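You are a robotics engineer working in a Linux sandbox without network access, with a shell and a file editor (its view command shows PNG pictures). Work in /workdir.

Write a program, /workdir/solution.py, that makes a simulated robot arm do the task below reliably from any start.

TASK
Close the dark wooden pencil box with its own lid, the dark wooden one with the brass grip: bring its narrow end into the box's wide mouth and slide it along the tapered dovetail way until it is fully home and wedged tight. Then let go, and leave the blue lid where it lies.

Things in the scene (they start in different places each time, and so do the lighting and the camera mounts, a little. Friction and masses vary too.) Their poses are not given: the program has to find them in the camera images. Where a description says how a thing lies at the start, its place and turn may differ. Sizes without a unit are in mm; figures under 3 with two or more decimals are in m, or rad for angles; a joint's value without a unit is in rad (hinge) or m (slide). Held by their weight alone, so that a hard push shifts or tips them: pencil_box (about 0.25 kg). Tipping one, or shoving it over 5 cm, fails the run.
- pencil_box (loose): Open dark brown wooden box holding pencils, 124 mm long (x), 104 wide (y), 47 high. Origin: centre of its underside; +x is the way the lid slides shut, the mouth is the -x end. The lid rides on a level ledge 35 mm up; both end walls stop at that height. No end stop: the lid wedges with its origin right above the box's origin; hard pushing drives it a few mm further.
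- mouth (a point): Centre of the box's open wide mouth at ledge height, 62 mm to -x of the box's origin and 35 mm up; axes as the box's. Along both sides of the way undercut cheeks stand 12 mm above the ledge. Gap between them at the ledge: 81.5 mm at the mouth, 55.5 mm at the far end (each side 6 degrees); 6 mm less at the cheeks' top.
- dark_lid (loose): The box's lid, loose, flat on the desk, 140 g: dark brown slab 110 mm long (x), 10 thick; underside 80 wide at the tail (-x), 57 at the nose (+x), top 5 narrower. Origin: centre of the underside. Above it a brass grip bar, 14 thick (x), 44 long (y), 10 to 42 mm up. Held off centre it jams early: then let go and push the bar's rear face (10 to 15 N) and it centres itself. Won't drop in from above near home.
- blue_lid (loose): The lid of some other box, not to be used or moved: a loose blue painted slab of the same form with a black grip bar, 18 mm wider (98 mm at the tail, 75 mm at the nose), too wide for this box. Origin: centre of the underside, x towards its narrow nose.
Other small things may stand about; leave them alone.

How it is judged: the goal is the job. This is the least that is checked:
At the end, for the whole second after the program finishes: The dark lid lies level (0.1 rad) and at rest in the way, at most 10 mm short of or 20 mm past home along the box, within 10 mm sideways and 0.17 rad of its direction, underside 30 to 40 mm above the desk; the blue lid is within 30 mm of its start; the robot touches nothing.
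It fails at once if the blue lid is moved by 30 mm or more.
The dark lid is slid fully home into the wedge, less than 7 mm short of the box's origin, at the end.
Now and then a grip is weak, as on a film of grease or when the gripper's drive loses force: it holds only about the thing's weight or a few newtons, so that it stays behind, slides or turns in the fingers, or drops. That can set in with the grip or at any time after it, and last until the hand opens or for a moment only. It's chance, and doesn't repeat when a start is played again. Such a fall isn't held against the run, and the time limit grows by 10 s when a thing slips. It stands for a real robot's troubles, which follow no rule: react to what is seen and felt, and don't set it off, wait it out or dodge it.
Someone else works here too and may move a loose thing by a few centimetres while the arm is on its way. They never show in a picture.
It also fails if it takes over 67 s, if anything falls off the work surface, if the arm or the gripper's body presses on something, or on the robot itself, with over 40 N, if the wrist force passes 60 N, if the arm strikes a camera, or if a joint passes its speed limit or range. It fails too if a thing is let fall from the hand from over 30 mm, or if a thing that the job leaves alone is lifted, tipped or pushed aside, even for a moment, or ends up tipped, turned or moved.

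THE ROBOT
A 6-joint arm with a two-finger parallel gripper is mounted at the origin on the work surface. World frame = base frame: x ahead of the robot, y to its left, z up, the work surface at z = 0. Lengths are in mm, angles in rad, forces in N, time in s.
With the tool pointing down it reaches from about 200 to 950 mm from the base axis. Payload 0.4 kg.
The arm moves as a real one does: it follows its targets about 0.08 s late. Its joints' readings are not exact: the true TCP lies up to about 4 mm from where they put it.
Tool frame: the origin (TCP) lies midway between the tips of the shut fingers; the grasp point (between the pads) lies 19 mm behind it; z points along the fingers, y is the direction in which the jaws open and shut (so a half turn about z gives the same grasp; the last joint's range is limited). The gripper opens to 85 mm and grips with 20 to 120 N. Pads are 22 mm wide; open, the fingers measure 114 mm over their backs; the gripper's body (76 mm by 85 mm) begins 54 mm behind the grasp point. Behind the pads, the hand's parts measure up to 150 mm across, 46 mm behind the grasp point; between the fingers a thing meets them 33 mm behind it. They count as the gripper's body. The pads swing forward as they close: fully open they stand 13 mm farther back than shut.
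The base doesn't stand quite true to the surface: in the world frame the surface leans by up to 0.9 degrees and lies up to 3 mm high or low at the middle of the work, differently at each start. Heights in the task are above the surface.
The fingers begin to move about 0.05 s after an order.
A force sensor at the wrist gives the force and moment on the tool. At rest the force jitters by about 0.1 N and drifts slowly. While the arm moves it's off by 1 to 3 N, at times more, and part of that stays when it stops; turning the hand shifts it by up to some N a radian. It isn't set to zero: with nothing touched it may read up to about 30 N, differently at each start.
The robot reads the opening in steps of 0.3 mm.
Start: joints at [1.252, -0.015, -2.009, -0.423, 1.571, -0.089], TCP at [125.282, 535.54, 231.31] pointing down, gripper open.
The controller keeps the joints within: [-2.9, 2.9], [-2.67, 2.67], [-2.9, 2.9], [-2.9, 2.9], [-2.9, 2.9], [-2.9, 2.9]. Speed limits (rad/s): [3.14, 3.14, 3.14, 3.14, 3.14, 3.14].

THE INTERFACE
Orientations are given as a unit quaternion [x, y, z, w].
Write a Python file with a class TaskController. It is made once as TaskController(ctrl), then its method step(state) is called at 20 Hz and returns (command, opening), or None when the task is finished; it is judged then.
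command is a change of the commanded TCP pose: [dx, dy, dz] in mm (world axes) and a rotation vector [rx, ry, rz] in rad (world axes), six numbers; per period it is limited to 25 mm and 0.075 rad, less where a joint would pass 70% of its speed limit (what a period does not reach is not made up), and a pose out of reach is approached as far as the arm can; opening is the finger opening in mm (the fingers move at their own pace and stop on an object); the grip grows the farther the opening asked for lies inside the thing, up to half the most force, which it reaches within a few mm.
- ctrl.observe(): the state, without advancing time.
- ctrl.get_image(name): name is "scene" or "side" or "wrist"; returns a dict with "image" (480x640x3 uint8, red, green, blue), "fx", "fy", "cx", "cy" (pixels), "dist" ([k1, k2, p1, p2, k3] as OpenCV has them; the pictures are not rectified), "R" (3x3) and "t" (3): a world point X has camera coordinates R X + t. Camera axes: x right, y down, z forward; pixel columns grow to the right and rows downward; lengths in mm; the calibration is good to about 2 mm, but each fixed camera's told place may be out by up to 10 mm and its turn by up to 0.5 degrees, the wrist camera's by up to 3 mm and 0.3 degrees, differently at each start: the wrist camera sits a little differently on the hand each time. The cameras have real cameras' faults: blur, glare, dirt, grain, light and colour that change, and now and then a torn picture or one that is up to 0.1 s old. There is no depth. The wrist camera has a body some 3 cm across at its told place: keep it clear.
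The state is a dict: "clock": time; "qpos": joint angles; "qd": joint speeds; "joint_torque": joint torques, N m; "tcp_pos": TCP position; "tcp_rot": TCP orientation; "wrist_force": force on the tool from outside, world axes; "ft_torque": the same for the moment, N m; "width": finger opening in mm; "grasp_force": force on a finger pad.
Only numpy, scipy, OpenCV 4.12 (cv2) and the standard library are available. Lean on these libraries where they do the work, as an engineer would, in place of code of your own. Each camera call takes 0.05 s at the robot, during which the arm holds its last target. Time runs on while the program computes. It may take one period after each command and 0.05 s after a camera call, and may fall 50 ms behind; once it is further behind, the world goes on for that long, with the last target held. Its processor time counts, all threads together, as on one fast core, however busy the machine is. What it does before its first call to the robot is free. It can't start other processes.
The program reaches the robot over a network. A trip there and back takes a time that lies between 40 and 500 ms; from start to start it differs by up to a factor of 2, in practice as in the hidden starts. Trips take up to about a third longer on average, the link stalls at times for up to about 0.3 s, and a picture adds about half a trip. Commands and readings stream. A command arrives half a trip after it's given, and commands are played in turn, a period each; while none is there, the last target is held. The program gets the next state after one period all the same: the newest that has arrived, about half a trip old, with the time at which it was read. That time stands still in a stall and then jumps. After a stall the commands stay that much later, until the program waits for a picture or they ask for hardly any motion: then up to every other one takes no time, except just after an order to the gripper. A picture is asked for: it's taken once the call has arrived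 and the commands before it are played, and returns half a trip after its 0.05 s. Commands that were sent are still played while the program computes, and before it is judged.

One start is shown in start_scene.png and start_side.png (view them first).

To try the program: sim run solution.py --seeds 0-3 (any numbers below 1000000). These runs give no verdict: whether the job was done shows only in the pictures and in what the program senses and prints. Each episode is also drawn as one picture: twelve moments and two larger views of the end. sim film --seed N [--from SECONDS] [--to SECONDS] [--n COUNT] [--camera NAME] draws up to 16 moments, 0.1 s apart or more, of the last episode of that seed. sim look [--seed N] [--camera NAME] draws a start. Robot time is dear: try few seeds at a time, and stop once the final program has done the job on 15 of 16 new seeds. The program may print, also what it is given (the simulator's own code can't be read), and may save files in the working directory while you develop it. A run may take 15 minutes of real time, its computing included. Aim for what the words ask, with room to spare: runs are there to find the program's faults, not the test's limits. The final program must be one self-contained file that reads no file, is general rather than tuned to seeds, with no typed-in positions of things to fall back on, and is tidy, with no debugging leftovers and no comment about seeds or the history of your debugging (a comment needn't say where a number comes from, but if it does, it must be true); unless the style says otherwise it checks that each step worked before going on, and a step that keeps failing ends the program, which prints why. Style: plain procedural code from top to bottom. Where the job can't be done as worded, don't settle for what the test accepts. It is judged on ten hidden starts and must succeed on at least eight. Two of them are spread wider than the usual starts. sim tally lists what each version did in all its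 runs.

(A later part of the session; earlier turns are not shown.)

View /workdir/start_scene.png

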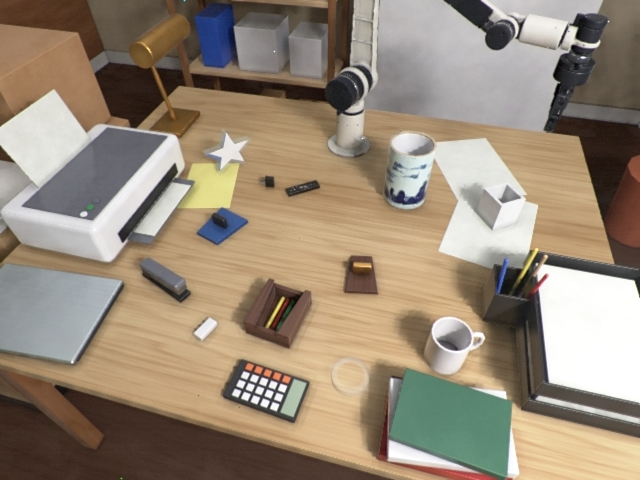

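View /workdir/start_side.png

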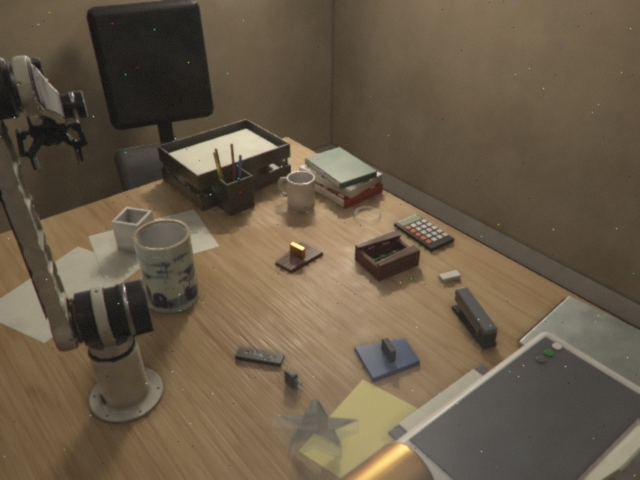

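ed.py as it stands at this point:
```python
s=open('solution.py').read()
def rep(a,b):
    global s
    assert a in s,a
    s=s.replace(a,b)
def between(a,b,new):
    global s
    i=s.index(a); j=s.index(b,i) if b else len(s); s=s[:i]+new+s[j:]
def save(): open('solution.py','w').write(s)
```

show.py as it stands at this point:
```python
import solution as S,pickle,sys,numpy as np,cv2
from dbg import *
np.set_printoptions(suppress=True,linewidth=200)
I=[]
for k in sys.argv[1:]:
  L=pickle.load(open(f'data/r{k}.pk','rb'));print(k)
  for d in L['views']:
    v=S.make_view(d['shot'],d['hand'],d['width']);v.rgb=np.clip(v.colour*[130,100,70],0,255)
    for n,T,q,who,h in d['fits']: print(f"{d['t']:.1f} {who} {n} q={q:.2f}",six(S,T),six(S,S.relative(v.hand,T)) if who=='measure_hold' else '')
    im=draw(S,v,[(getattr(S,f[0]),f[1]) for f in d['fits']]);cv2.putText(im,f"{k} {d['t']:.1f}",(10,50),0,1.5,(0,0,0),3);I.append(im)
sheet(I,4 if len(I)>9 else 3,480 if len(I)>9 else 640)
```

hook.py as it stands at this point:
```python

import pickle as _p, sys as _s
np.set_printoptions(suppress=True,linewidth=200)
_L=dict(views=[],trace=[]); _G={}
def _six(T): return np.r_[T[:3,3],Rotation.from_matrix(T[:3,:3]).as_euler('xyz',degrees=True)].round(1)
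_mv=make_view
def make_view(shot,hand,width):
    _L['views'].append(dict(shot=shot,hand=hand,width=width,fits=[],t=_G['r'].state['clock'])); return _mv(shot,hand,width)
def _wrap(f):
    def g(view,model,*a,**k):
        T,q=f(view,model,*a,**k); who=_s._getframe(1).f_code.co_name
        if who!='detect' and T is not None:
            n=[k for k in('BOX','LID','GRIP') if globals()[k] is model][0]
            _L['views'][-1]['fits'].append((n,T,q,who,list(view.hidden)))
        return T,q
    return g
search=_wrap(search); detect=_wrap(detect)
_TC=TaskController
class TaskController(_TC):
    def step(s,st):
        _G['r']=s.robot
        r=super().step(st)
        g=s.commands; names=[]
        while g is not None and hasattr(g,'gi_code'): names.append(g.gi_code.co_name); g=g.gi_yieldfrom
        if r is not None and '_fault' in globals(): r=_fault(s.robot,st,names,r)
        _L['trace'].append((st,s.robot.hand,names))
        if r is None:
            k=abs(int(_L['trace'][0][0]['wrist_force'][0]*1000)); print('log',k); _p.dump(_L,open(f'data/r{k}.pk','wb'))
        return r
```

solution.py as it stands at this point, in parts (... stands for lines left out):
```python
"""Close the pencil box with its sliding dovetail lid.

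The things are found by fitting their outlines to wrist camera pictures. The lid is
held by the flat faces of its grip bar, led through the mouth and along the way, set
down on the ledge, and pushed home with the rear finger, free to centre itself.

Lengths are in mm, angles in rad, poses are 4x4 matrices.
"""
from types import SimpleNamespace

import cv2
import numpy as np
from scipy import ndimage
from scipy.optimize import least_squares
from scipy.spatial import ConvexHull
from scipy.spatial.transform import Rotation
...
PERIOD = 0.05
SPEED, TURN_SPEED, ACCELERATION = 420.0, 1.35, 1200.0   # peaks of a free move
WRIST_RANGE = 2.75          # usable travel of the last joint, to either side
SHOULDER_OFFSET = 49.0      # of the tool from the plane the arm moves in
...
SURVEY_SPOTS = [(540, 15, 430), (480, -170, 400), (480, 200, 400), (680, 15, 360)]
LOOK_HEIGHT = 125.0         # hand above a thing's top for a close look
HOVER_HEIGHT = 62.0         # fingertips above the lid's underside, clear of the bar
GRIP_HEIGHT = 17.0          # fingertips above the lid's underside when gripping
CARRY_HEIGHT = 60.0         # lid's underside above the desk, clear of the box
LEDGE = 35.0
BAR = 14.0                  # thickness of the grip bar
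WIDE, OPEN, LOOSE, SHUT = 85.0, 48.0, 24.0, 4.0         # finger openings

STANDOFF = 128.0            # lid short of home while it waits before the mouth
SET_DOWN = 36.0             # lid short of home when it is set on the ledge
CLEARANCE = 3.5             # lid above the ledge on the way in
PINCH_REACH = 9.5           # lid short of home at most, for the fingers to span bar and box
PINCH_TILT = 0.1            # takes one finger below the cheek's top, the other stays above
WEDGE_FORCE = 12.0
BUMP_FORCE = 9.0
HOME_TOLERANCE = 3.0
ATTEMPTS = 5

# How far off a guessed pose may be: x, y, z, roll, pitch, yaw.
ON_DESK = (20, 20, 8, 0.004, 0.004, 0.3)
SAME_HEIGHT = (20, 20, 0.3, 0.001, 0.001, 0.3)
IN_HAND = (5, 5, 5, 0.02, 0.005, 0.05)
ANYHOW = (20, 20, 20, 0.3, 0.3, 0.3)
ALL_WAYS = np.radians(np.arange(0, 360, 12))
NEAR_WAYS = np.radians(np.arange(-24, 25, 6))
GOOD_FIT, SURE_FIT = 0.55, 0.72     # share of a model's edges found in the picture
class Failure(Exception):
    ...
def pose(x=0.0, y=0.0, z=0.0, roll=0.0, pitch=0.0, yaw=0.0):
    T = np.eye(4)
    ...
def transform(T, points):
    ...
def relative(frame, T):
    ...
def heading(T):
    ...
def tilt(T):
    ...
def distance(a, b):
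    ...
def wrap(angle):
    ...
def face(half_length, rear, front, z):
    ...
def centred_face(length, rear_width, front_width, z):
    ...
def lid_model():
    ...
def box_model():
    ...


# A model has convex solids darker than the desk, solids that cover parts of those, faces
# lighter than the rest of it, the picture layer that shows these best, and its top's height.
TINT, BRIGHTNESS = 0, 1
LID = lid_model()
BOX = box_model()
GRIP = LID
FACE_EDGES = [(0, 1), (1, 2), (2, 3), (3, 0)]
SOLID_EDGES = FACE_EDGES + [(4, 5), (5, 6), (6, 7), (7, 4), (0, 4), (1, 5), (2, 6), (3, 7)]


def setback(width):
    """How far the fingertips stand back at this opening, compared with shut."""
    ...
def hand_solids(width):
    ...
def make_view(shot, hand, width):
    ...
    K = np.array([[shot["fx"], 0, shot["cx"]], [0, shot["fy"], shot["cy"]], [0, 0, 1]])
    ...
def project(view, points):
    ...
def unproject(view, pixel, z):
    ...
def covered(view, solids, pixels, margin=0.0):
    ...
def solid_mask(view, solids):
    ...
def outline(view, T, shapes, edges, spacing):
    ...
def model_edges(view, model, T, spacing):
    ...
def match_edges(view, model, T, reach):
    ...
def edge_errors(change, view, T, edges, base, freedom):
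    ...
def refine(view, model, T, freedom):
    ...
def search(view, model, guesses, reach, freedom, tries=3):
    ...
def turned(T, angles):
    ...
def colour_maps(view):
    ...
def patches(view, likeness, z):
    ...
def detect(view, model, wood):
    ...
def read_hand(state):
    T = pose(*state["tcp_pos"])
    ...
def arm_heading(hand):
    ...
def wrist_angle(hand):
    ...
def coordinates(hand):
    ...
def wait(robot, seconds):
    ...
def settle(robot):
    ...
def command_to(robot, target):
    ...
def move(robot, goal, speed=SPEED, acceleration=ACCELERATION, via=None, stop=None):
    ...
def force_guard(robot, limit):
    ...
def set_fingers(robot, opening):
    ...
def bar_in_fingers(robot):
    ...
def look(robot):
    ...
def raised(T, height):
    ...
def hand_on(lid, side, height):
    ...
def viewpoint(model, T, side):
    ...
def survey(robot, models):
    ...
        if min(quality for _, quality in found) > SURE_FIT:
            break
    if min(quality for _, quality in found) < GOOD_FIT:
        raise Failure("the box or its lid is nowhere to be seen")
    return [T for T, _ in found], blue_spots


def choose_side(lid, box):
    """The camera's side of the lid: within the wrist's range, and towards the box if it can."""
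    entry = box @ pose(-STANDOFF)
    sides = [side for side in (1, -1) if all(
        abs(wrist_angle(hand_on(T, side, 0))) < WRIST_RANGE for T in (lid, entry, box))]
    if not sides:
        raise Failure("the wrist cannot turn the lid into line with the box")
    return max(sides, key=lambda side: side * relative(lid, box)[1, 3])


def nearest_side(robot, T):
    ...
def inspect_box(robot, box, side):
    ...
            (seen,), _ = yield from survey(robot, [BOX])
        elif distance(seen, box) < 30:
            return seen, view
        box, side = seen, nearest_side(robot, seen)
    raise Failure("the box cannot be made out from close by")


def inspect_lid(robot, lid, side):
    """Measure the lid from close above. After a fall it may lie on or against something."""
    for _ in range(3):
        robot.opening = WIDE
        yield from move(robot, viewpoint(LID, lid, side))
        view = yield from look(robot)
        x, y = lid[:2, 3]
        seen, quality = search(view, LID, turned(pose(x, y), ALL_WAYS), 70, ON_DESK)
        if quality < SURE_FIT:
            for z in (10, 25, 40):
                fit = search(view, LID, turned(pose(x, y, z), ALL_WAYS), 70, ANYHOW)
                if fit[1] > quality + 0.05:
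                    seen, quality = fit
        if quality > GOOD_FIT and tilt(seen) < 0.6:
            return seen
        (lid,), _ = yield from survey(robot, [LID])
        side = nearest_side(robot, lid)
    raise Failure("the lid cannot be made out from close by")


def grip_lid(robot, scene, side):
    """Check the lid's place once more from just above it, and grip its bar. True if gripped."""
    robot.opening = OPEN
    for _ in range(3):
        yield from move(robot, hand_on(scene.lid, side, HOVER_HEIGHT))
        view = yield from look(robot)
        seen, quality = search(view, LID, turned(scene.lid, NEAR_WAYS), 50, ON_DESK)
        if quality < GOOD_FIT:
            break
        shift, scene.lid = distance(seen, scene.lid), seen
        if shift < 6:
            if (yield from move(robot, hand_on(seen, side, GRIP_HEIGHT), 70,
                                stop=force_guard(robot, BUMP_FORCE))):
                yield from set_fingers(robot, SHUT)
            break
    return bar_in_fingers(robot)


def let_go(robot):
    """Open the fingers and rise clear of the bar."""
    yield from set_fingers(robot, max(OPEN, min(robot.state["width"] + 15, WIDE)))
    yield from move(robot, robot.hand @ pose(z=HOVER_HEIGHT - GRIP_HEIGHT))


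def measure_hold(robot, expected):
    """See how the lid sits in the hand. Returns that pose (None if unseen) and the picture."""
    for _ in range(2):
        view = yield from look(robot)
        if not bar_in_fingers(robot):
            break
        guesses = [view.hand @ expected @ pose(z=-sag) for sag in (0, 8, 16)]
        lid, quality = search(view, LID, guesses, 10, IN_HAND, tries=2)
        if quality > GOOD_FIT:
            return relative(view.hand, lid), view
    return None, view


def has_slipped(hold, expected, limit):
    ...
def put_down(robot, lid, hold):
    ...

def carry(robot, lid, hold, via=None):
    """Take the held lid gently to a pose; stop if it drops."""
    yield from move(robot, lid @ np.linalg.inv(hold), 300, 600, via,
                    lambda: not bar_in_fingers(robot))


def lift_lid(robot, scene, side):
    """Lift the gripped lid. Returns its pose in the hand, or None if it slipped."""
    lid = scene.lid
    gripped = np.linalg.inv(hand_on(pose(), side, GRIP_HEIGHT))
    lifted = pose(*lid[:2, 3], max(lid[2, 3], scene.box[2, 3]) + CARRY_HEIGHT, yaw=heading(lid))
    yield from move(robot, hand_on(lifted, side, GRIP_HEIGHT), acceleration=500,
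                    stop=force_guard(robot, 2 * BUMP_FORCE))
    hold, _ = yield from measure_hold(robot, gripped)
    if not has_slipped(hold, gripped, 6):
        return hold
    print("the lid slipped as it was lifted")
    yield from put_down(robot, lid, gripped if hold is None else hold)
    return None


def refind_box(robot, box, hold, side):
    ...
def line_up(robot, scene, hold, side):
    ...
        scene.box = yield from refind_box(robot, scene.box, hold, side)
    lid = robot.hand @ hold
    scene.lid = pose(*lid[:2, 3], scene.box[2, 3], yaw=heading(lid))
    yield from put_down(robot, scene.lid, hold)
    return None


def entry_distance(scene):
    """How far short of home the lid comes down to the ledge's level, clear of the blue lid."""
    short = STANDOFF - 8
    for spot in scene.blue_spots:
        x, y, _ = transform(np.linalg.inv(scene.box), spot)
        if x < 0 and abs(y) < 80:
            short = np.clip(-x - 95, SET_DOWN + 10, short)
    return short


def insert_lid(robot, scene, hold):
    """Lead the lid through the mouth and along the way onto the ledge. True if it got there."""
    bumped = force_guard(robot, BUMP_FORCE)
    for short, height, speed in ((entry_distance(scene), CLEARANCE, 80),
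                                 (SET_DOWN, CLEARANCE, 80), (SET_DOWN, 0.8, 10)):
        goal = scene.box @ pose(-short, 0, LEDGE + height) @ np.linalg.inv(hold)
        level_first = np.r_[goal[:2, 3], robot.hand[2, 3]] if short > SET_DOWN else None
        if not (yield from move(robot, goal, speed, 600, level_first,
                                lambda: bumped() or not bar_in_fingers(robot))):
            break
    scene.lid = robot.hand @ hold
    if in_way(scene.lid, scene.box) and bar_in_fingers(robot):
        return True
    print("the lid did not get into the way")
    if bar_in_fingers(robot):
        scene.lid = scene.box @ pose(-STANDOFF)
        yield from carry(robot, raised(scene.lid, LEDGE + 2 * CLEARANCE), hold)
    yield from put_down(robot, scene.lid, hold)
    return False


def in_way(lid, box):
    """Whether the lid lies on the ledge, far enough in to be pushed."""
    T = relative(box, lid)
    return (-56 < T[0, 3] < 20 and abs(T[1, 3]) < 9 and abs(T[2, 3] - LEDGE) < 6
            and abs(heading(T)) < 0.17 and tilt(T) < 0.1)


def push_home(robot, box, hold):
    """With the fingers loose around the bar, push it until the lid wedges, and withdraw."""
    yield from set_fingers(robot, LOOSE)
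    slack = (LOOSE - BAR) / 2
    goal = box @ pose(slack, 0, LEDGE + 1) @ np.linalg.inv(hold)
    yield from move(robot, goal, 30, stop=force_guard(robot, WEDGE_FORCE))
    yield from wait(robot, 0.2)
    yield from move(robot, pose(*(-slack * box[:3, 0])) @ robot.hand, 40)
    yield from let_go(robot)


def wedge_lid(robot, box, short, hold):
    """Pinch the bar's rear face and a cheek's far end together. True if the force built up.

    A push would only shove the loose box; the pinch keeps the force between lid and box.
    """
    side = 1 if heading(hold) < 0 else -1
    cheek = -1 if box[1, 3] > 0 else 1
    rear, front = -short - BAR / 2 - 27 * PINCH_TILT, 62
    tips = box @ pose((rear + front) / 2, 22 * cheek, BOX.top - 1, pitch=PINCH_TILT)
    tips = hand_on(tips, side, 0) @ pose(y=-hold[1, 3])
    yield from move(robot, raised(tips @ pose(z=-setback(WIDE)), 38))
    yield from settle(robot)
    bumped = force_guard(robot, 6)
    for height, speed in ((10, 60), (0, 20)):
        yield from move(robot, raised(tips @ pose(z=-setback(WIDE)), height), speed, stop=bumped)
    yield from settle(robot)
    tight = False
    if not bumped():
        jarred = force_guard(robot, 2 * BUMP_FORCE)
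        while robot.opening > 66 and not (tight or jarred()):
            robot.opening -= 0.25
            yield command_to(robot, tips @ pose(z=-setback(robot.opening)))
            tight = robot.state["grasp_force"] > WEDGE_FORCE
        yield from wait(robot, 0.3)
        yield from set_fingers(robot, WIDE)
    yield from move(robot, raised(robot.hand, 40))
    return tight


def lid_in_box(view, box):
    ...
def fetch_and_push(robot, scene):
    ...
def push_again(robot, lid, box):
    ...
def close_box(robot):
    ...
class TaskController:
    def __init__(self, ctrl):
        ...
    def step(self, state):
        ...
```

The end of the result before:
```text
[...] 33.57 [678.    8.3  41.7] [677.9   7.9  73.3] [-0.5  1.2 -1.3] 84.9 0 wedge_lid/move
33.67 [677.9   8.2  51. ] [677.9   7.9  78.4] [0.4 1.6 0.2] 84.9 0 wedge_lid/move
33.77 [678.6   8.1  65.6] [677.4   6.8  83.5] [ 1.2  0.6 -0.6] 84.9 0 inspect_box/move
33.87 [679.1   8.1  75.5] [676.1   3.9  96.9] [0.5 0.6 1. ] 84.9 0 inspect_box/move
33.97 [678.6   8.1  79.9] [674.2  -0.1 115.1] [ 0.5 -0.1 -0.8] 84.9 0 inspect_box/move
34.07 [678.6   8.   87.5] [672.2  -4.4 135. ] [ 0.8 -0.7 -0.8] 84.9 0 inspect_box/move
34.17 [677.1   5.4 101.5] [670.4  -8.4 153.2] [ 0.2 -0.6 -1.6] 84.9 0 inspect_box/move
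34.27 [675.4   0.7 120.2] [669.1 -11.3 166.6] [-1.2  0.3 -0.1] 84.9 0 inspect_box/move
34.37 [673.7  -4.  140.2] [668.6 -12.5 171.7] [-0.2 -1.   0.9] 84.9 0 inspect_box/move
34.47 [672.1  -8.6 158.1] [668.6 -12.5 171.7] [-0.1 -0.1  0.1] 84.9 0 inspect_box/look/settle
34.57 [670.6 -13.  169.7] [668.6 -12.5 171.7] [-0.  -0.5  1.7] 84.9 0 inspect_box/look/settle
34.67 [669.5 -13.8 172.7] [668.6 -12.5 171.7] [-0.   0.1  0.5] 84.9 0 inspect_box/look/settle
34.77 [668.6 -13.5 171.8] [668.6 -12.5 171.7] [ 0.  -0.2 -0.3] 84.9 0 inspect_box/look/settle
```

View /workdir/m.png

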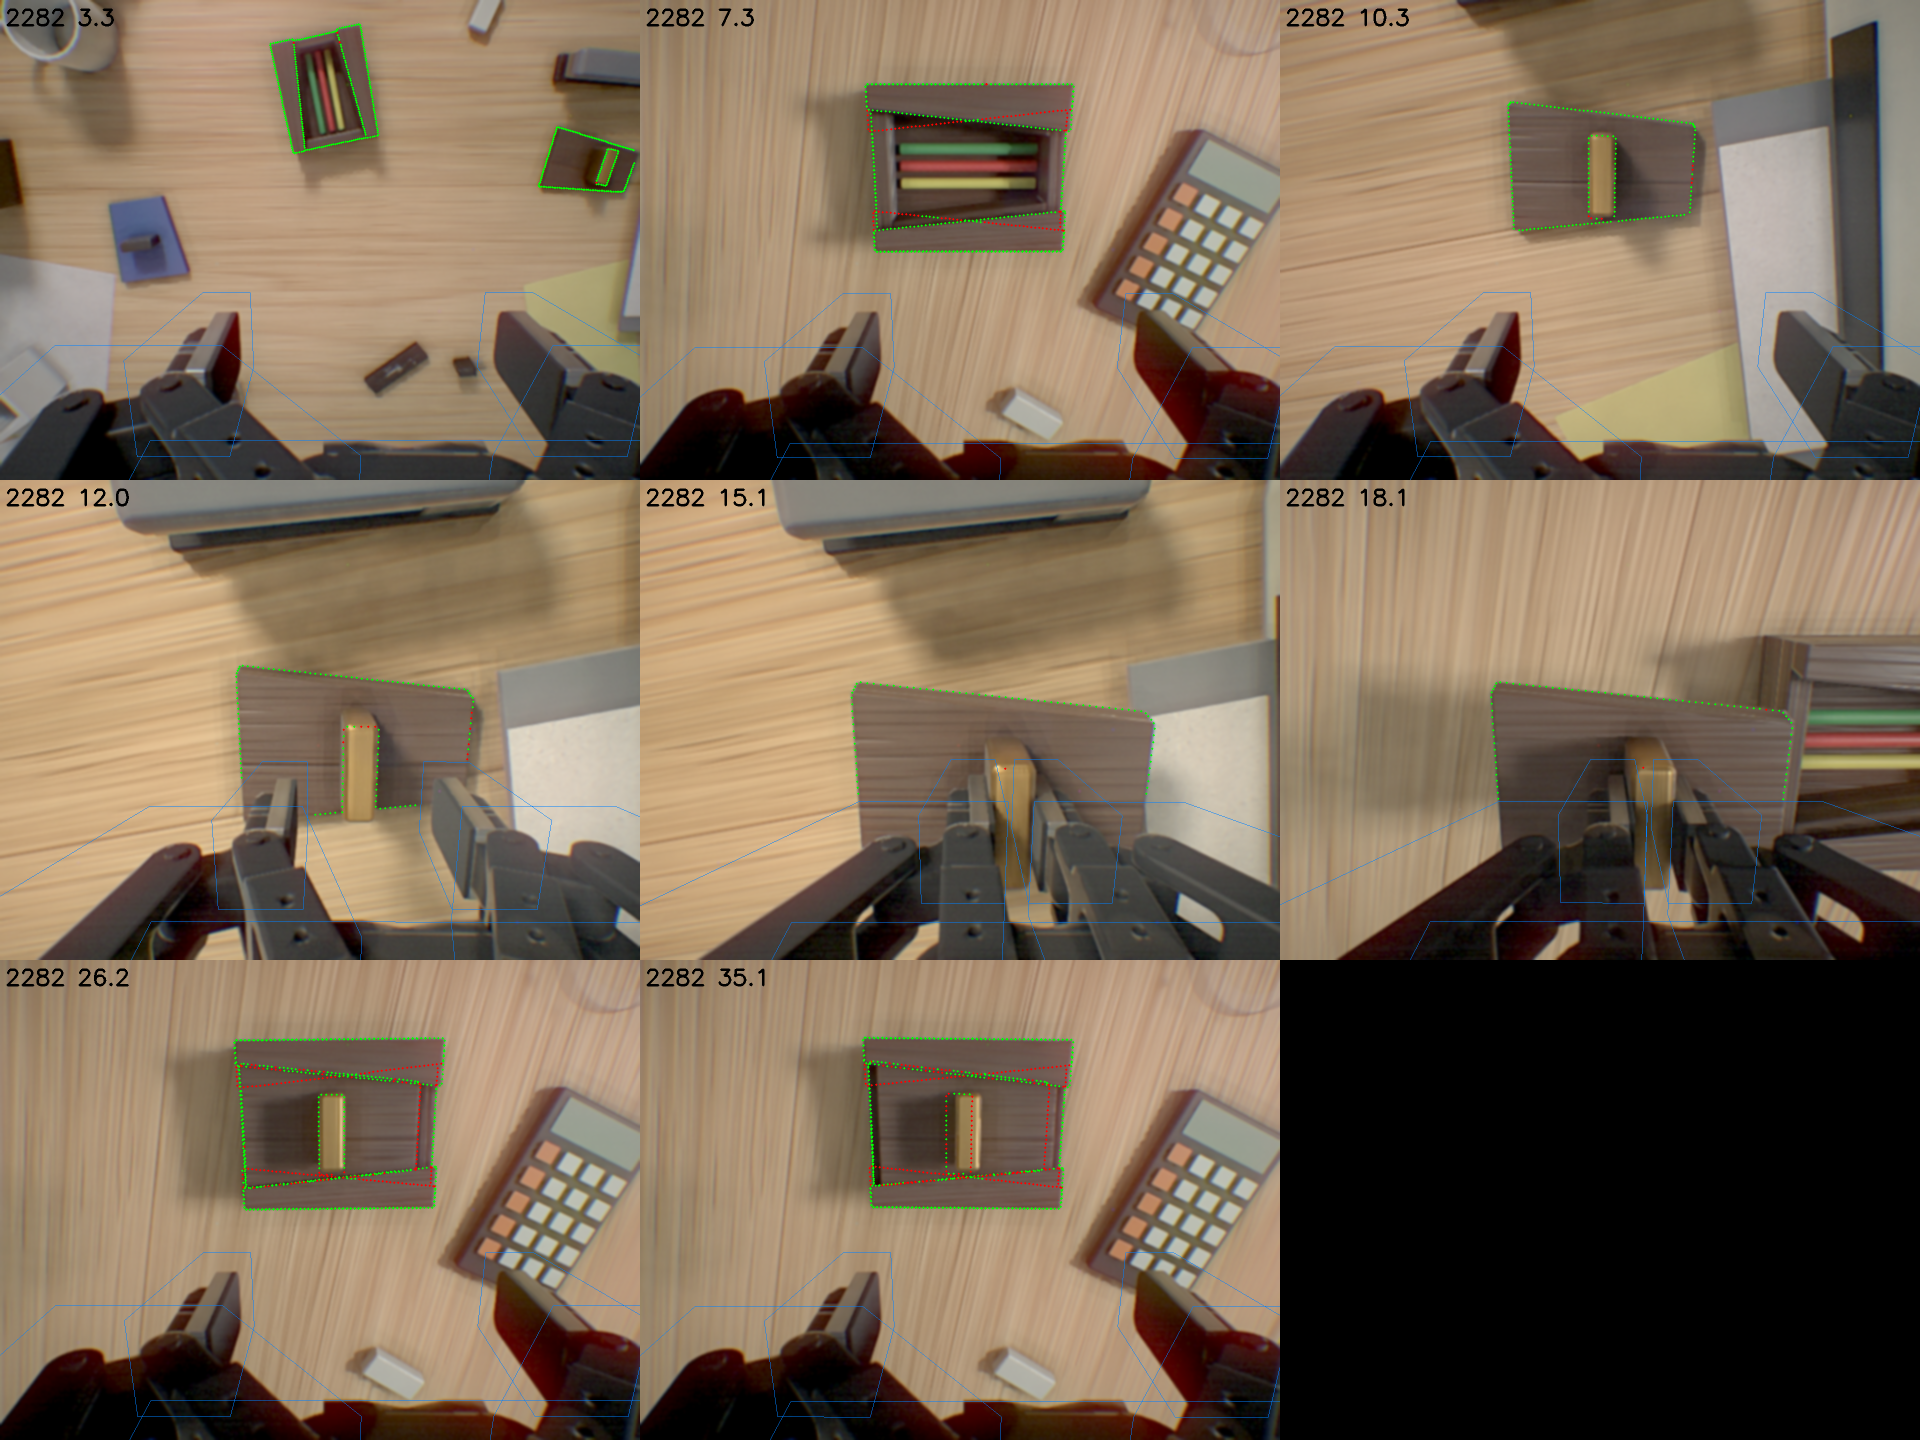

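```bash
cd /workdir; python3 - <<'E'
from ed import *
rep('GRIP = LID','GRIP = SimpleNamespace(**{**vars(LID), "covers": LID.dark})     # in the box, only the bar shows')
between('def choose_side','def inspect_lid','''def turn_needed(robot, T, side):
    return abs(wrist_angle(hand_on(T, side, 0)) - wrist_angle(robot.hand))


def usable_sides(poses):
    """The camera's sides for which the wrist can take the hand to all these poses."""
    sides = [side for side in (1, -1)
             if all(abs(wrist_angle(hand_on(T, side, 0))) < WRIST_RANGE for T in poses)]
    if not sides:
        raise Failure("the wrist cannot turn the lid into line with the box")
    return sides


def grip_side(robot, scene):
    """The camera's side for the grip: towards the box, where there is room, and little turning."""
    towards_box = relative(scene.lid, scene.box)[1, 3]
    return max(usable_sides([scene.lid, scene.box @ pose(-STANDOFF), scene.box]),
               key=lambda side: side * towards_box - 30 * turn_needed(robot, scene.lid, side))


def nearest_side(robot, T):
    return min(usable_sides([T]), key=lambda side: turn_needed(robot, T, side))


def inspect_box(robot, scene, side, ways=(0,)):
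    """Measure the box from close above, trying it turned these ways. Returns the picture."""
    for _ in range(3):
        robot.opening = WIDE
        yield from move(robot, viewpoint(BOX, scene.box, side))
        view = yield from look(robot)
        seen, quality = max((search(view, BOX, turned(T, NEAR_WAYS), 60, ON_DESK, tries=2)
                             for T in turned(scene.box, ways)), key=lambda fit: fit[1])
        if quality < GOOD_FIT:
            (seen,), _ = yield from survey(robot, [BOX])
            seen = max(turned(seen, (0, np.pi)), key=lambda T: relative(scene.box, T)[0, 0])
        shift, scene.box = distance(seen, scene.box), seen
        if quality >= GOOD_FIT and shift < 20:
            return view
        side = nearest_side(robot, seen)
    raise Failure("the box cannot be made out from close by")


def confirm_box(view, scene, needed=GOOD_FIT):
    """Whether a part view shows the box where it was. If so, its pose is brought up to date."""
    seen, quality = refine(view, BOX, scene.box, SAME_HEIGHT)
    same = (quality > needed and distance(seen, scene.box) < 4
            and abs(heading(relative(seen, scene.box))) < 0.03)
    if same:
        scene.box = seen
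    return same


''')
between('def carry','def lift_lid','''def on_desk(T, box):
    """The pose straight below T on the desk, which is as high as under the box."""
    return pose(*T[:2, 3], box[2, 3], yaw=heading(T))


def carry(robot, scene, goal, via=None):
    """Take the held lid gently to a pose. If it drops, stop and note where."""
    if bar_in_fingers(robot):
        arrived = yield from move(robot, holding(scene, goal), 300, 600, via,
                                  lambda: not bar_in_fingers(robot))
        scene.lid = goal if arrived else read_hand(robot.state) @ scene.hold


''')
between('def measure_hold','def on_desk','''def holding(scene, lid):
    """The hand's pose that puts the held lid at this pose."""
    return lid @ np.linalg.inv(scene.hold)


def check_hold(robot, scene, limit):
    """Measure how the lid sits in the hand. Returns the picture, or None if it has slipped."""
    for _ in range(2):
        view = yield from look(robot)
        if not bar_in_fingers(robot):
            break
        guesses = [view.hand @ scene.hold @ pose(z=-sag) for sag in (0, 8, 16)]
        lid, quality = search(view, LID, guesses, 10, IN_HAND, tries=2)
        if quality > GOOD_FIT:
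            change = relative(guesses[0], lid)
            scene.hold = relative(view.hand, lid)
            view.hidden += [transform(lid, s) for s in LID.dark]
            return view if np.linalg.norm(change[:3, 3]) < limit and tilt(change) < 0.06 else None
    return None


def put_down(robot, scene):
    """Lower the lid to scene.lid, if it is still in the fingers, and let go."""
    touched = force_guard(robot, 5)
    for height, speed in ((25, 100), (0.5, 25)):
        goal = raised(holding(scene, scene.lid), height)
        if goal[2, 3] < robot.hand[2, 3]:
            yield from move(robot, goal, speed, stop=lambda: touched() or not bar_in_fingers(robot))
    yield from let_go(robot)


''')
between('def lift_lid','def entry_distance','''def lift_lid(robot, scene):
    """Lift the gripped lid. True if it came along; if it slipped, it is put back."""
    lifted = raised(on_desk(scene.lid, scene.box),
                    CARRY_HEIGHT + max(scene.lid[2, 3] - scene.box[2, 3], 0))
    yield from move(robot, holding(scene, lifted), acceleration=500,
                    stop=force_guard(robot, 2 * BUMP_FORCE))
    if (yield from check_hold(robot, scene, 6)):
        return True
    print("the lid slipped as it was lifted")
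    yield from put_down(robot, scene)
    return False


def refind_box(robot, scene):
    """With the lid in the hand, step aside and up to see where the box has gone."""
    for height in (45, 130):
        lookout = pose(-STANDOFF, -45 * scene.side, CARRY_HEIGHT + height)
        yield from carry(robot, scene, scene.box @ lookout)
        view = yield from look(robot)
        view.hidden += [transform(view.hand @ scene.hold, s) for s in LID.dark]
        seen, quality = search(view, BOX, turned(scene.box, NEAR_WAYS), 70, SAME_HEIGHT, tries=5)
        if quality > SURE_FIT:
            break
    if quality > GOOD_FIT:
        scene.box = seen


def line_up(robot, scene):
    """Bring the lid before the mouth. True if it and the box are seen where they should be."""
    # Swing round the box's corner, so that a lid that drops lands on the desk.
    x, y, _ = relative(scene.box, scene.lid)[:3, 3]
    via = transform(scene.box, [min(-STANDOFF, (x - STANDOFF) / 2), y / 2,
                                CARRY_HEIGHT + GRIP_HEIGHT])
    for needed in (SURE_FIT, GOOD_FIT, GOOD_FIT):
        yield from carry(robot, scene, scene.box @ pose(-STANDOFF, 0, CARRY_HEIGHT), via)
        view = yield from check_hold(robot, scene, 3.5)
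        if view is None:
            print("the lid slipped as it was carried")
            break
        if confirm_box(view, scene, needed):
            return True
        print("the box is not where it was")
        yield from refind_box(robot, scene)
        via = None
    scene.lid = on_desk(scene.lid, scene.box)
    yield from put_down(robot, scene)
    return False


''')
rep('short = STANDOFF - 8','short = ENTRY')
rep('SET_DOWN = 36.0','ENTRY = 106.0               # lid short of home with its nose just inside the mouth\nSET_DOWN = 36.0')
between('def insert_lid','def in_way','''def insert_lid(robot, scene):
    """Lead the lid into the mouth and along the way onto the ledge. True if it got there."""
    bumped = force_guard(robot, BUMP_FORCE)
    for short, height, speed in ((entry_distance(scene), CLEARANCE, 80),
                                 (SET_DOWN, CLEARANCE, 80), (SET_DOWN, 0.8, 10)):
        goal = holding(scene, scene.box @ pose(-short, 0, LEDGE + height))
        level_first = np.r_[goal[:2, 3], robot.hand[2, 3]] if short > SET_DOWN else None
        if not (yield from move(robot, goal, speed, 600, level_first,
                                lambda: bumped() or not bar_in_fingers(robot))):
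            break
    scene.lid = robot.hand @ scene.hold
    if in_way(scene.lid, scene.box) and bar_in_fingers(robot):
        return True
    print("the lid did not get into the way")
    yield from carry(robot, scene, raised(scene.lid, CLEARANCE))
    yield from carry(robot, scene, scene.box @ pose(-STANDOFF, 0, CARRY_HEIGHT))
    yield from settle(robot)
    scene.lid = on_desk(scene.lid, scene.box)
    yield from put_down(robot, scene)
    return False


''')
between('def push_home','class TaskController','''def shortfall(scene):
    """How far the lid in the way is short of home."""
    return -relative(scene.box, scene.lid)[0, 3]


def push_lid(robot, scene):
    """With the fingers loose around the bar, push the lid up to the wedge, and withdraw."""
    yield from set_fingers(robot, LOOSE)
    slack = (LOOSE - BAR) / 2
    yield from move(robot, holding(scene, scene.box @ pose(slack - 2, 0, LEDGE + 1)), 35,
                    stop=force_guard(robot, WEDGE_FORCE))
    yield from wait(robot, 0.15)
    yield from move(robot, pose(*(-slack * scene.box[:3, 0])) @ robot.hand, 40)
    yield from let_go(robot)


def push_again(robot, scene):
    """Put the fingers round the bar of a lid that lies in the way, and push it on."""
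    robot.opening = OPEN
    yield from move(robot, hand_on(scene.lid, scene.side, HOVER_HEIGHT))
    if not confirm_box((yield from look(robot)), scene):
        return
    if (yield from move(robot, holding(scene, scene.lid), 70, stop=force_guard(robot, BUMP_FORCE))):
        yield from push_lid(robot, scene)
    else:
        yield from let_go(robot)


def pinch_pose(scene, short, width):
    """The hand's pose with one finger behind the bar and one beyond the end of a cheek."""
    cheek = -1 if scene.box[1, 3] > 0 else 1
    rear, front = -short - BAR / 2 - 22 * PINCH_TILT, 62
    tips = pose((rear + front) / 2, 22 * cheek, BOX.top - 1, pitch=PINCH_TILT)
    # Where the gripped bar was seen tells where the middle of the jaws is for the camera.
    return hand_on(tips, scene.side, 0) @ pose(0, -scene.hold[1, 3], -setback(width))


def wedge_lid(robot, scene):
    """Pinch the bar's rear face and a cheek's far end together. True if the force built up.

    A push would only shove the loose box; the pinch keeps the force between lid and box.
    """
    cheek = -1 if scene.box[1, 3] > 0 else 1
    rear, front = -shortfall(scene) - BAR / 2 - 22 * PINCH_TILT, 62
    tips = pose((rear + front) / 2, 22 * cheek, BOX.top - 1, pitch=PINCH_TILT)
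    # Where the gripped bar was seen tells where the middle of the jaws is for the camera.
    straddle = hand_on(tips, scene.side, 0) @ pose(0, -scene.hold[1, 3], -setback(WIDE))
    yield from move(robot, raised(scene.box @ straddle, 38))
    if not confirm_box((yield from look(robot)), scene):
        return False
    straddle = scene.box @ straddle
    bumped = force_guard(robot, 6)
    yield from move(robot, straddle, 40, stop=bumped)
    yield from settle(robot)
    tight = False
    if not bumped():
        jarred = force_guard(robot, 2 * BUMP_FORCE)
        while robot.opening > PINCH_HOME - 5 and not (tight or jarred()):
            robot.opening -= 0.3
            rise = setback(WIDE) - setback(robot.opening)
            yield command_to(robot, straddle @ pose(z=rise))
            needed = WEDGE_FORCE if robot.state["width"] < PINCH_HOME + 1 else 2 * WEDGE_FORCE
            tight = robot.state["grasp_force"] > needed
        yield from wait(robot, 0.3)
        tight = tight or robot.state["grasp_force"] > WEDGE_FORCE
        yield from set_fingers(robot, WIDE)
    yield from move(robot, raised(robot.hand, 40), 100)
    return tight


def see_lid_in_way(robot, scene):
    """Look down at the box. True if the lid lies in the way; both poses are then measured."""
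    for _ in range(2):
        view = yield from inspect_box(robot, scene, scene.side)
        guesses = [scene.box @ pose(-short, 0, LEDGE) for short in (0, 20, 40)]
        lid, quality = search(view, GRIP, guesses, 15, SAME_HEIGHT)
        if quality > GOOD_FIT and in_way(lid, scene.box):
            scene.lid = lid
            return True
    return False


def fetch_lid(robot, scene):
    """One attempt to take the lid from where it lies into the way. True if it is seen there."""
    scene.lid = yield from inspect_lid(robot, scene.lid, grip_side(robot, scene))
    if scene.hold is not None and in_way(scene.lid, scene.box):
        return True
    scene.side = grip_side(robot, scene)
    scene.hold = np.linalg.inv(hand_on(pose(), scene.side, GRIP_HEIGHT))
    if not (yield from grip_lid(robot, scene)):
        print("the grip missed the bar")
        yield from let_go(robot)
        return False
    if not (yield from lift_lid(robot, scene)) or not (yield from line_up(robot, scene)):
        return False
    if (yield from insert_lid(robot, scene)):
        yield from push_lid(robot, scene)
    return (yield from see_lid_in_way(robot, scene))


def close_box(robot):
    """The whole job."""
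    robot.hand = read_hand(robot.state)
    (box, lid), blue_spots = yield from survey(robot, [BOX, LID])
    # hold is the lid's pose in the hand, side the camera's side of the lid in that grip.
    scene = SimpleNamespace(box=box, lid=lid, blue_spots=blue_spots, hold=None, side=None)
    yield from inspect_box(robot, scene, grip_side(robot, scene), ways=(0, np.pi))

    for _ in range(ATTEMPTS):
        if (yield from fetch_lid(robot, scene)):
            break
    else:
        raise Failure(f"the lid is not in the way after {ATTEMPTS} attempts")

    shoved = 0.0
    for _ in range(ATTEMPTS):
        print(f"the lid is in the way, {shortfall(scene):.1f} mm short of home")
        before, tight = scene.box, False
        if shortfall(scene) < PINCH_REACH:
            tight = yield from wedge_lid(robot, scene)
        elif shoved < SHOVE_LIMIT:
            yield from push_again(robot, scene)
        else:
            raise Failure("the lid is jammed, and pushing it only shoves the box")
        if not (yield from see_lid_in_way(robot, scene)):
            raise Failure("the lid is no longer seen in the way")
        if tight and shortfall(scene) < HOME_TOLERANCE:
            print(f"the lid is wedged tight, {-shortfall(scene):+.1f} mm from home")
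            return
        shoved += distance(before, scene.box)
    raise Failure(f"the lid is not wedged home after {ATTEMPTS} attempts")


''')
between('def pinch_pose','def wedge_lid','')
rep('WEDGE_FORCE = 12.0','PINCH_HOME = 71.0           # finger opening in the pinch when the lid is home\nSHOVE_LIMIT = 20.0          # no more pushes once they have shifted the box this far\nWEDGE_FORCE = 12.0')
rep('ATTEMPTS = 5','ATTEMPTS = 4')
rep('def grip_lid(robot, scene, side)','def grip_lid(robot, scene)')
rep('hand_on(scene.lid, side, HOVER_HEIGHT))\n        view','hand_on(scene.lid, scene.side, HOVER_HEIGHT))\n        view')
rep('hand_on(seen, side,','hand_on(seen, scene.side,')
rep('''down on the ledge, and pushed home with the rear finger, free to centre itself.''','''down on the ledge, and pushed on with the rear finger, free to centre itself. Last, the
fingers pinch the bar towards the box's far end, which wedges the lid tight.''')
save()
E
sed -i "s/search=_wrap(search); detect=_wrap(detect)/search=_wrap(search); detect=_wrap(detect); refine=_wrap(refine)/; s/if who!='detect' and/if who!='detect' and (f.__name__!='refine' or who=='confirm_box') and/" hook.py; sed -i 's/measure_hold/check_hold/' show.py
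cat > go.sh <<'E'
cat solution.py hook.py $2 > dev.py; sim run dev.py --seeds $1 | grep -v drawn | tee out.txt; python3 show.py $(grep -o 'log [0-9]*' out.txt | cut -c5-)
E
bash go.sh 20-22
```

View /workdir/m.png

```text
seed 20: ran (46.93 s, 2.85 s of it while the program computed)
  peaks (forces smoothed over 0.04 s; joint_speed as a share of its limit): {'wrist_N': 3.78, 'joint_speed': 0.47}; upsets: ['dark_lid was moved 26 mm at 6.4 s']
  printed:
    the lid slipped as it was lifted
    the lid is in the way, 5.5 mm short of home
    the lid is wedged tight, -0.3 mm from home
    log 16759
seed 21: ran (46.57 s, 2.77 s of it while the program computed)
  peaks (forces smoothed over 0.04 s; joint_speed as a share of its limit): {'wrist_N': 13.55, 'joint_speed': 0.53}
  printed:
    the lid slipped as it was carried
    the lid is in the way, 5.5 mm short of home
    the lid is wedged tight, -0.4 mm from home
    log 9593
seed 22: ran (38.93 s, 2.91 s of it while the program computed)
  peaks (forces smoothed over 0.04 s; joint_speed as a share of its limit): {'wrist_N': 3.49, 'joint_speed': 0.36}
  printed:
    the box is not where it was
    the lid is in the way, 5.1 mm short of home
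    the lid is wedged tight, +0.3 mm from home
    log 6524
3 run
16759
3.3 survey BOX q=0.94 [518.1  56.   -4.8  -0.    0.    1.1] 
3.3 survey LID q=0.98 [513.6 269.1  -7.6   0.   -0.  134.8] 
7.2 <genexpr> BOX q=0.97 [518.2  55.2   2.7  -0.   -0.    1.3] 
7.2 <genexpr> BOX q=0.65 [ 518.3   55.3    2.5    0.     0.  -178.6] 
10.6 inspect_lid LID q=0.99 [495.6 282.1  -0.8  -0.   -0.  134.6] 
12.6 grip_lid LID q=0.92 [495.5 282.3  -0.8  -0.    0.1 134.7] 
15.9 check_hold LID q=0.99 [496.  282.   56.6  -0.2  -0.2 134.8] [  0.2  -1.8 -22.7  -0.2   0.   90.1]
20.4 inspect_lid LID q=0.97 [495.7 282.3  -1.4  -0.    0.  134.4] 
22.1 grip_lid LID q=0.94 [495.7 282.5  -0.8   0.    0.1 134.4] 
25.4 check_hold LID q=1.00 [497.  280.9  63.4   0.2  -0.  134.4] [ -0.1  -2.1 -16.1   0.2   0.   90. ]
28.7 check_hold LID q=0.87 [390.5  52.6  62.9  -0.1  -0.1   1.3] [ -0.2  -2.2 -16.4   0.2   0.   90. ]
28.7 confirm_box BOX q=0.75 [518.5  55.4   2.7  -0.   -0.    1.5] 
36.6 <genexpr> BOX q=0.96 [522.8  55.4   3.9  -0.1   0.    1.6] 
36.6 see_lid_in_way GRIP q=0.88 [517.3  55.8  38.9  -0.1   0.    1.5] 
38.2 confirm_box BOX q=0.67 [522.9  55.    3.6  -0.1   0.    1.8] 
45.4 <genexpr> BOX q=0.95 [521.7  54.9   2.9  -0.1   0.    1.9] 
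45.4 see_lid_in_way GRIP q=0.98 [521.4  55.4  37.8  -0.1   0.    1.8] 
9593
3.3 survey BOX q=0.91 [551.3  48.8  -0.7  -0.    0.  -16.6] 
3.3 survey LID q=0.93 [ 499.1  249.7    2.7    0.    -0.  -136.5] 
6.9 <genexpr> BOX q=1.00 [551.8  53.6   2.7  -0.    0.  -16.2] 
6.9 <genexpr> BOX q=0.64 [551.9  53.4   2.4   0.   -0.  163.8] 
10.1 inspect_lid LID q=0.84 [ 497.1  250.9    0.2   -0.    -0.1 -136.4] 
11.8 grip_lid LID q=0.75 [ 494.4  254.4   -1.    -0.    -0.1 -136.5] 
15.1 check_hold LID q=0.90 [ 492.5  254.    65.2   -0.1    0.  -136.5] [  0.6  -2.  -14.4  -0.   -0.  -90.1]
18.1 check_hold LID q=0.88 [431.4  91.3  63.5  -0.   -0.  -16.2] [  4.4  -2.5 -14.1  -0.1  -0.  -90. ]
22.6 inspect_lid LID q=0.98 [429.6  90.2   3.5  -0.    0.  -16.2] 
24.3 grip_lid LID q=0.95 [429.4  90.3   3.8  -0.   -0.  -16.1] 
27.5 check_hold LID q=0.87 [430.7  90.7  63.5  -0.1   0.1 -16.2] [  0.6  -1.5 -16.9  -0.1   0.  -90.1]
28.4 check_hold LID q=0.90 [429.9  89.   63.9  -0.2  -0.  -16.2] [  0.9  -2.  -16.3  -0.3   0.  -90.1]
28.4 confirm_box BOX q=0.93 [551.9  53.7   2.7  -0.    0.  -16.1] 
36.1 <genexpr> BOX q=0.98 [554.9  53.4   3.3  -0.    0.1 -15.9] 
36.1 see_lid_in_way GRIP q=0.95 [549.8  55.4  38.3  -0.    0.1 -16.3] 
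37.7 confirm_box BOX q=0.82 [554.9  53.5   3.1  -0.    0.1 -15.8] 
45.0 <genexpr> BOX q=0.94 [553.6  54.2   2.7  -0.1   0.1 -16.5] 
45.0 see_lid_in_way GRIP q=0.95 [553.2  54.2  37.7  -0.1   0.1 -16.4] 
6524
3.2 survey BOX q=0.96 [ 503.2 -119.6   -7.1    0.     0.     6.8] 
3.2 survey LID q=0.98 [557.9 335.9  -6.6  -0.    0.   -5.1] 
7.2 <genexpr> BOX q=0.96 [ 502.9 -116.5   -0.3   -0.     0.1    6.5] 
7.2 <genexpr> BOX q=0.63 [ 503.2 -116.7   -0.6   -0.    -0.  -173.4] 
9.7 inspect_lid LID q=0.84 [555.7 336.   -4.7  -0.    0.   -5. ] 
11.2 grip_lid LID q=0.88 [555.7 336.4  -4.2  -0.    0.1  -5.3] 
14.4 check_hold LID q=0.96 [552.9 336.6  60.1  -0.1   0.   -5. ] [  0.4  -2.2 -16.4  -0.1  -0.   90.3]
17.8 check_hold LID q=0.95 [ 375.9 -130.8   60.2    0.2    0.     6.3] [  0.4  -2.2 -16.1   0.1   0.   90.2]
17.8 confirm_box BOX q=0.71 [ 502.8 -116.1   -0.4   -0.     0.1    6.4] 
19.4 refind_box BOX q=0.97 [ 502.9 -116.2   -0.3   -0.     0.1    6.6] 
21.1 check_hold LID q=0.94 [ 376.  -131.6   60.3    0.2   -0.     6.5] [  0.7  -2.2 -15.9   0.2   0.   90.1]
21.1 confirm_box BOX q=0.72 [ 502.8 -116.1   -0.4   -0.     0.1    6.5] 
28.8 <genexpr> BOX q=0.99 [ 506.2 -116.3    0.7   -0.1    0.1    6.7] 
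28.8 see_lid_in_way GRIP q=0.93 [ 501.1 -116.    35.7   -0.1    0.1    6.7] 
30.3 confirm_box BOX q=0.84 [ 506.5 -115.9    0.4   -0.1    0.1    6.7] 
37.4 <genexpr> BOX q=0.95 [ 504.2 -116.3   -0.8   -0.1    0.1    6.6] 
37.4 see_lid_in_way GRIP q=0.93 [ 504.5 -116.2   34.2   -0.1    0.1    6.3]
```

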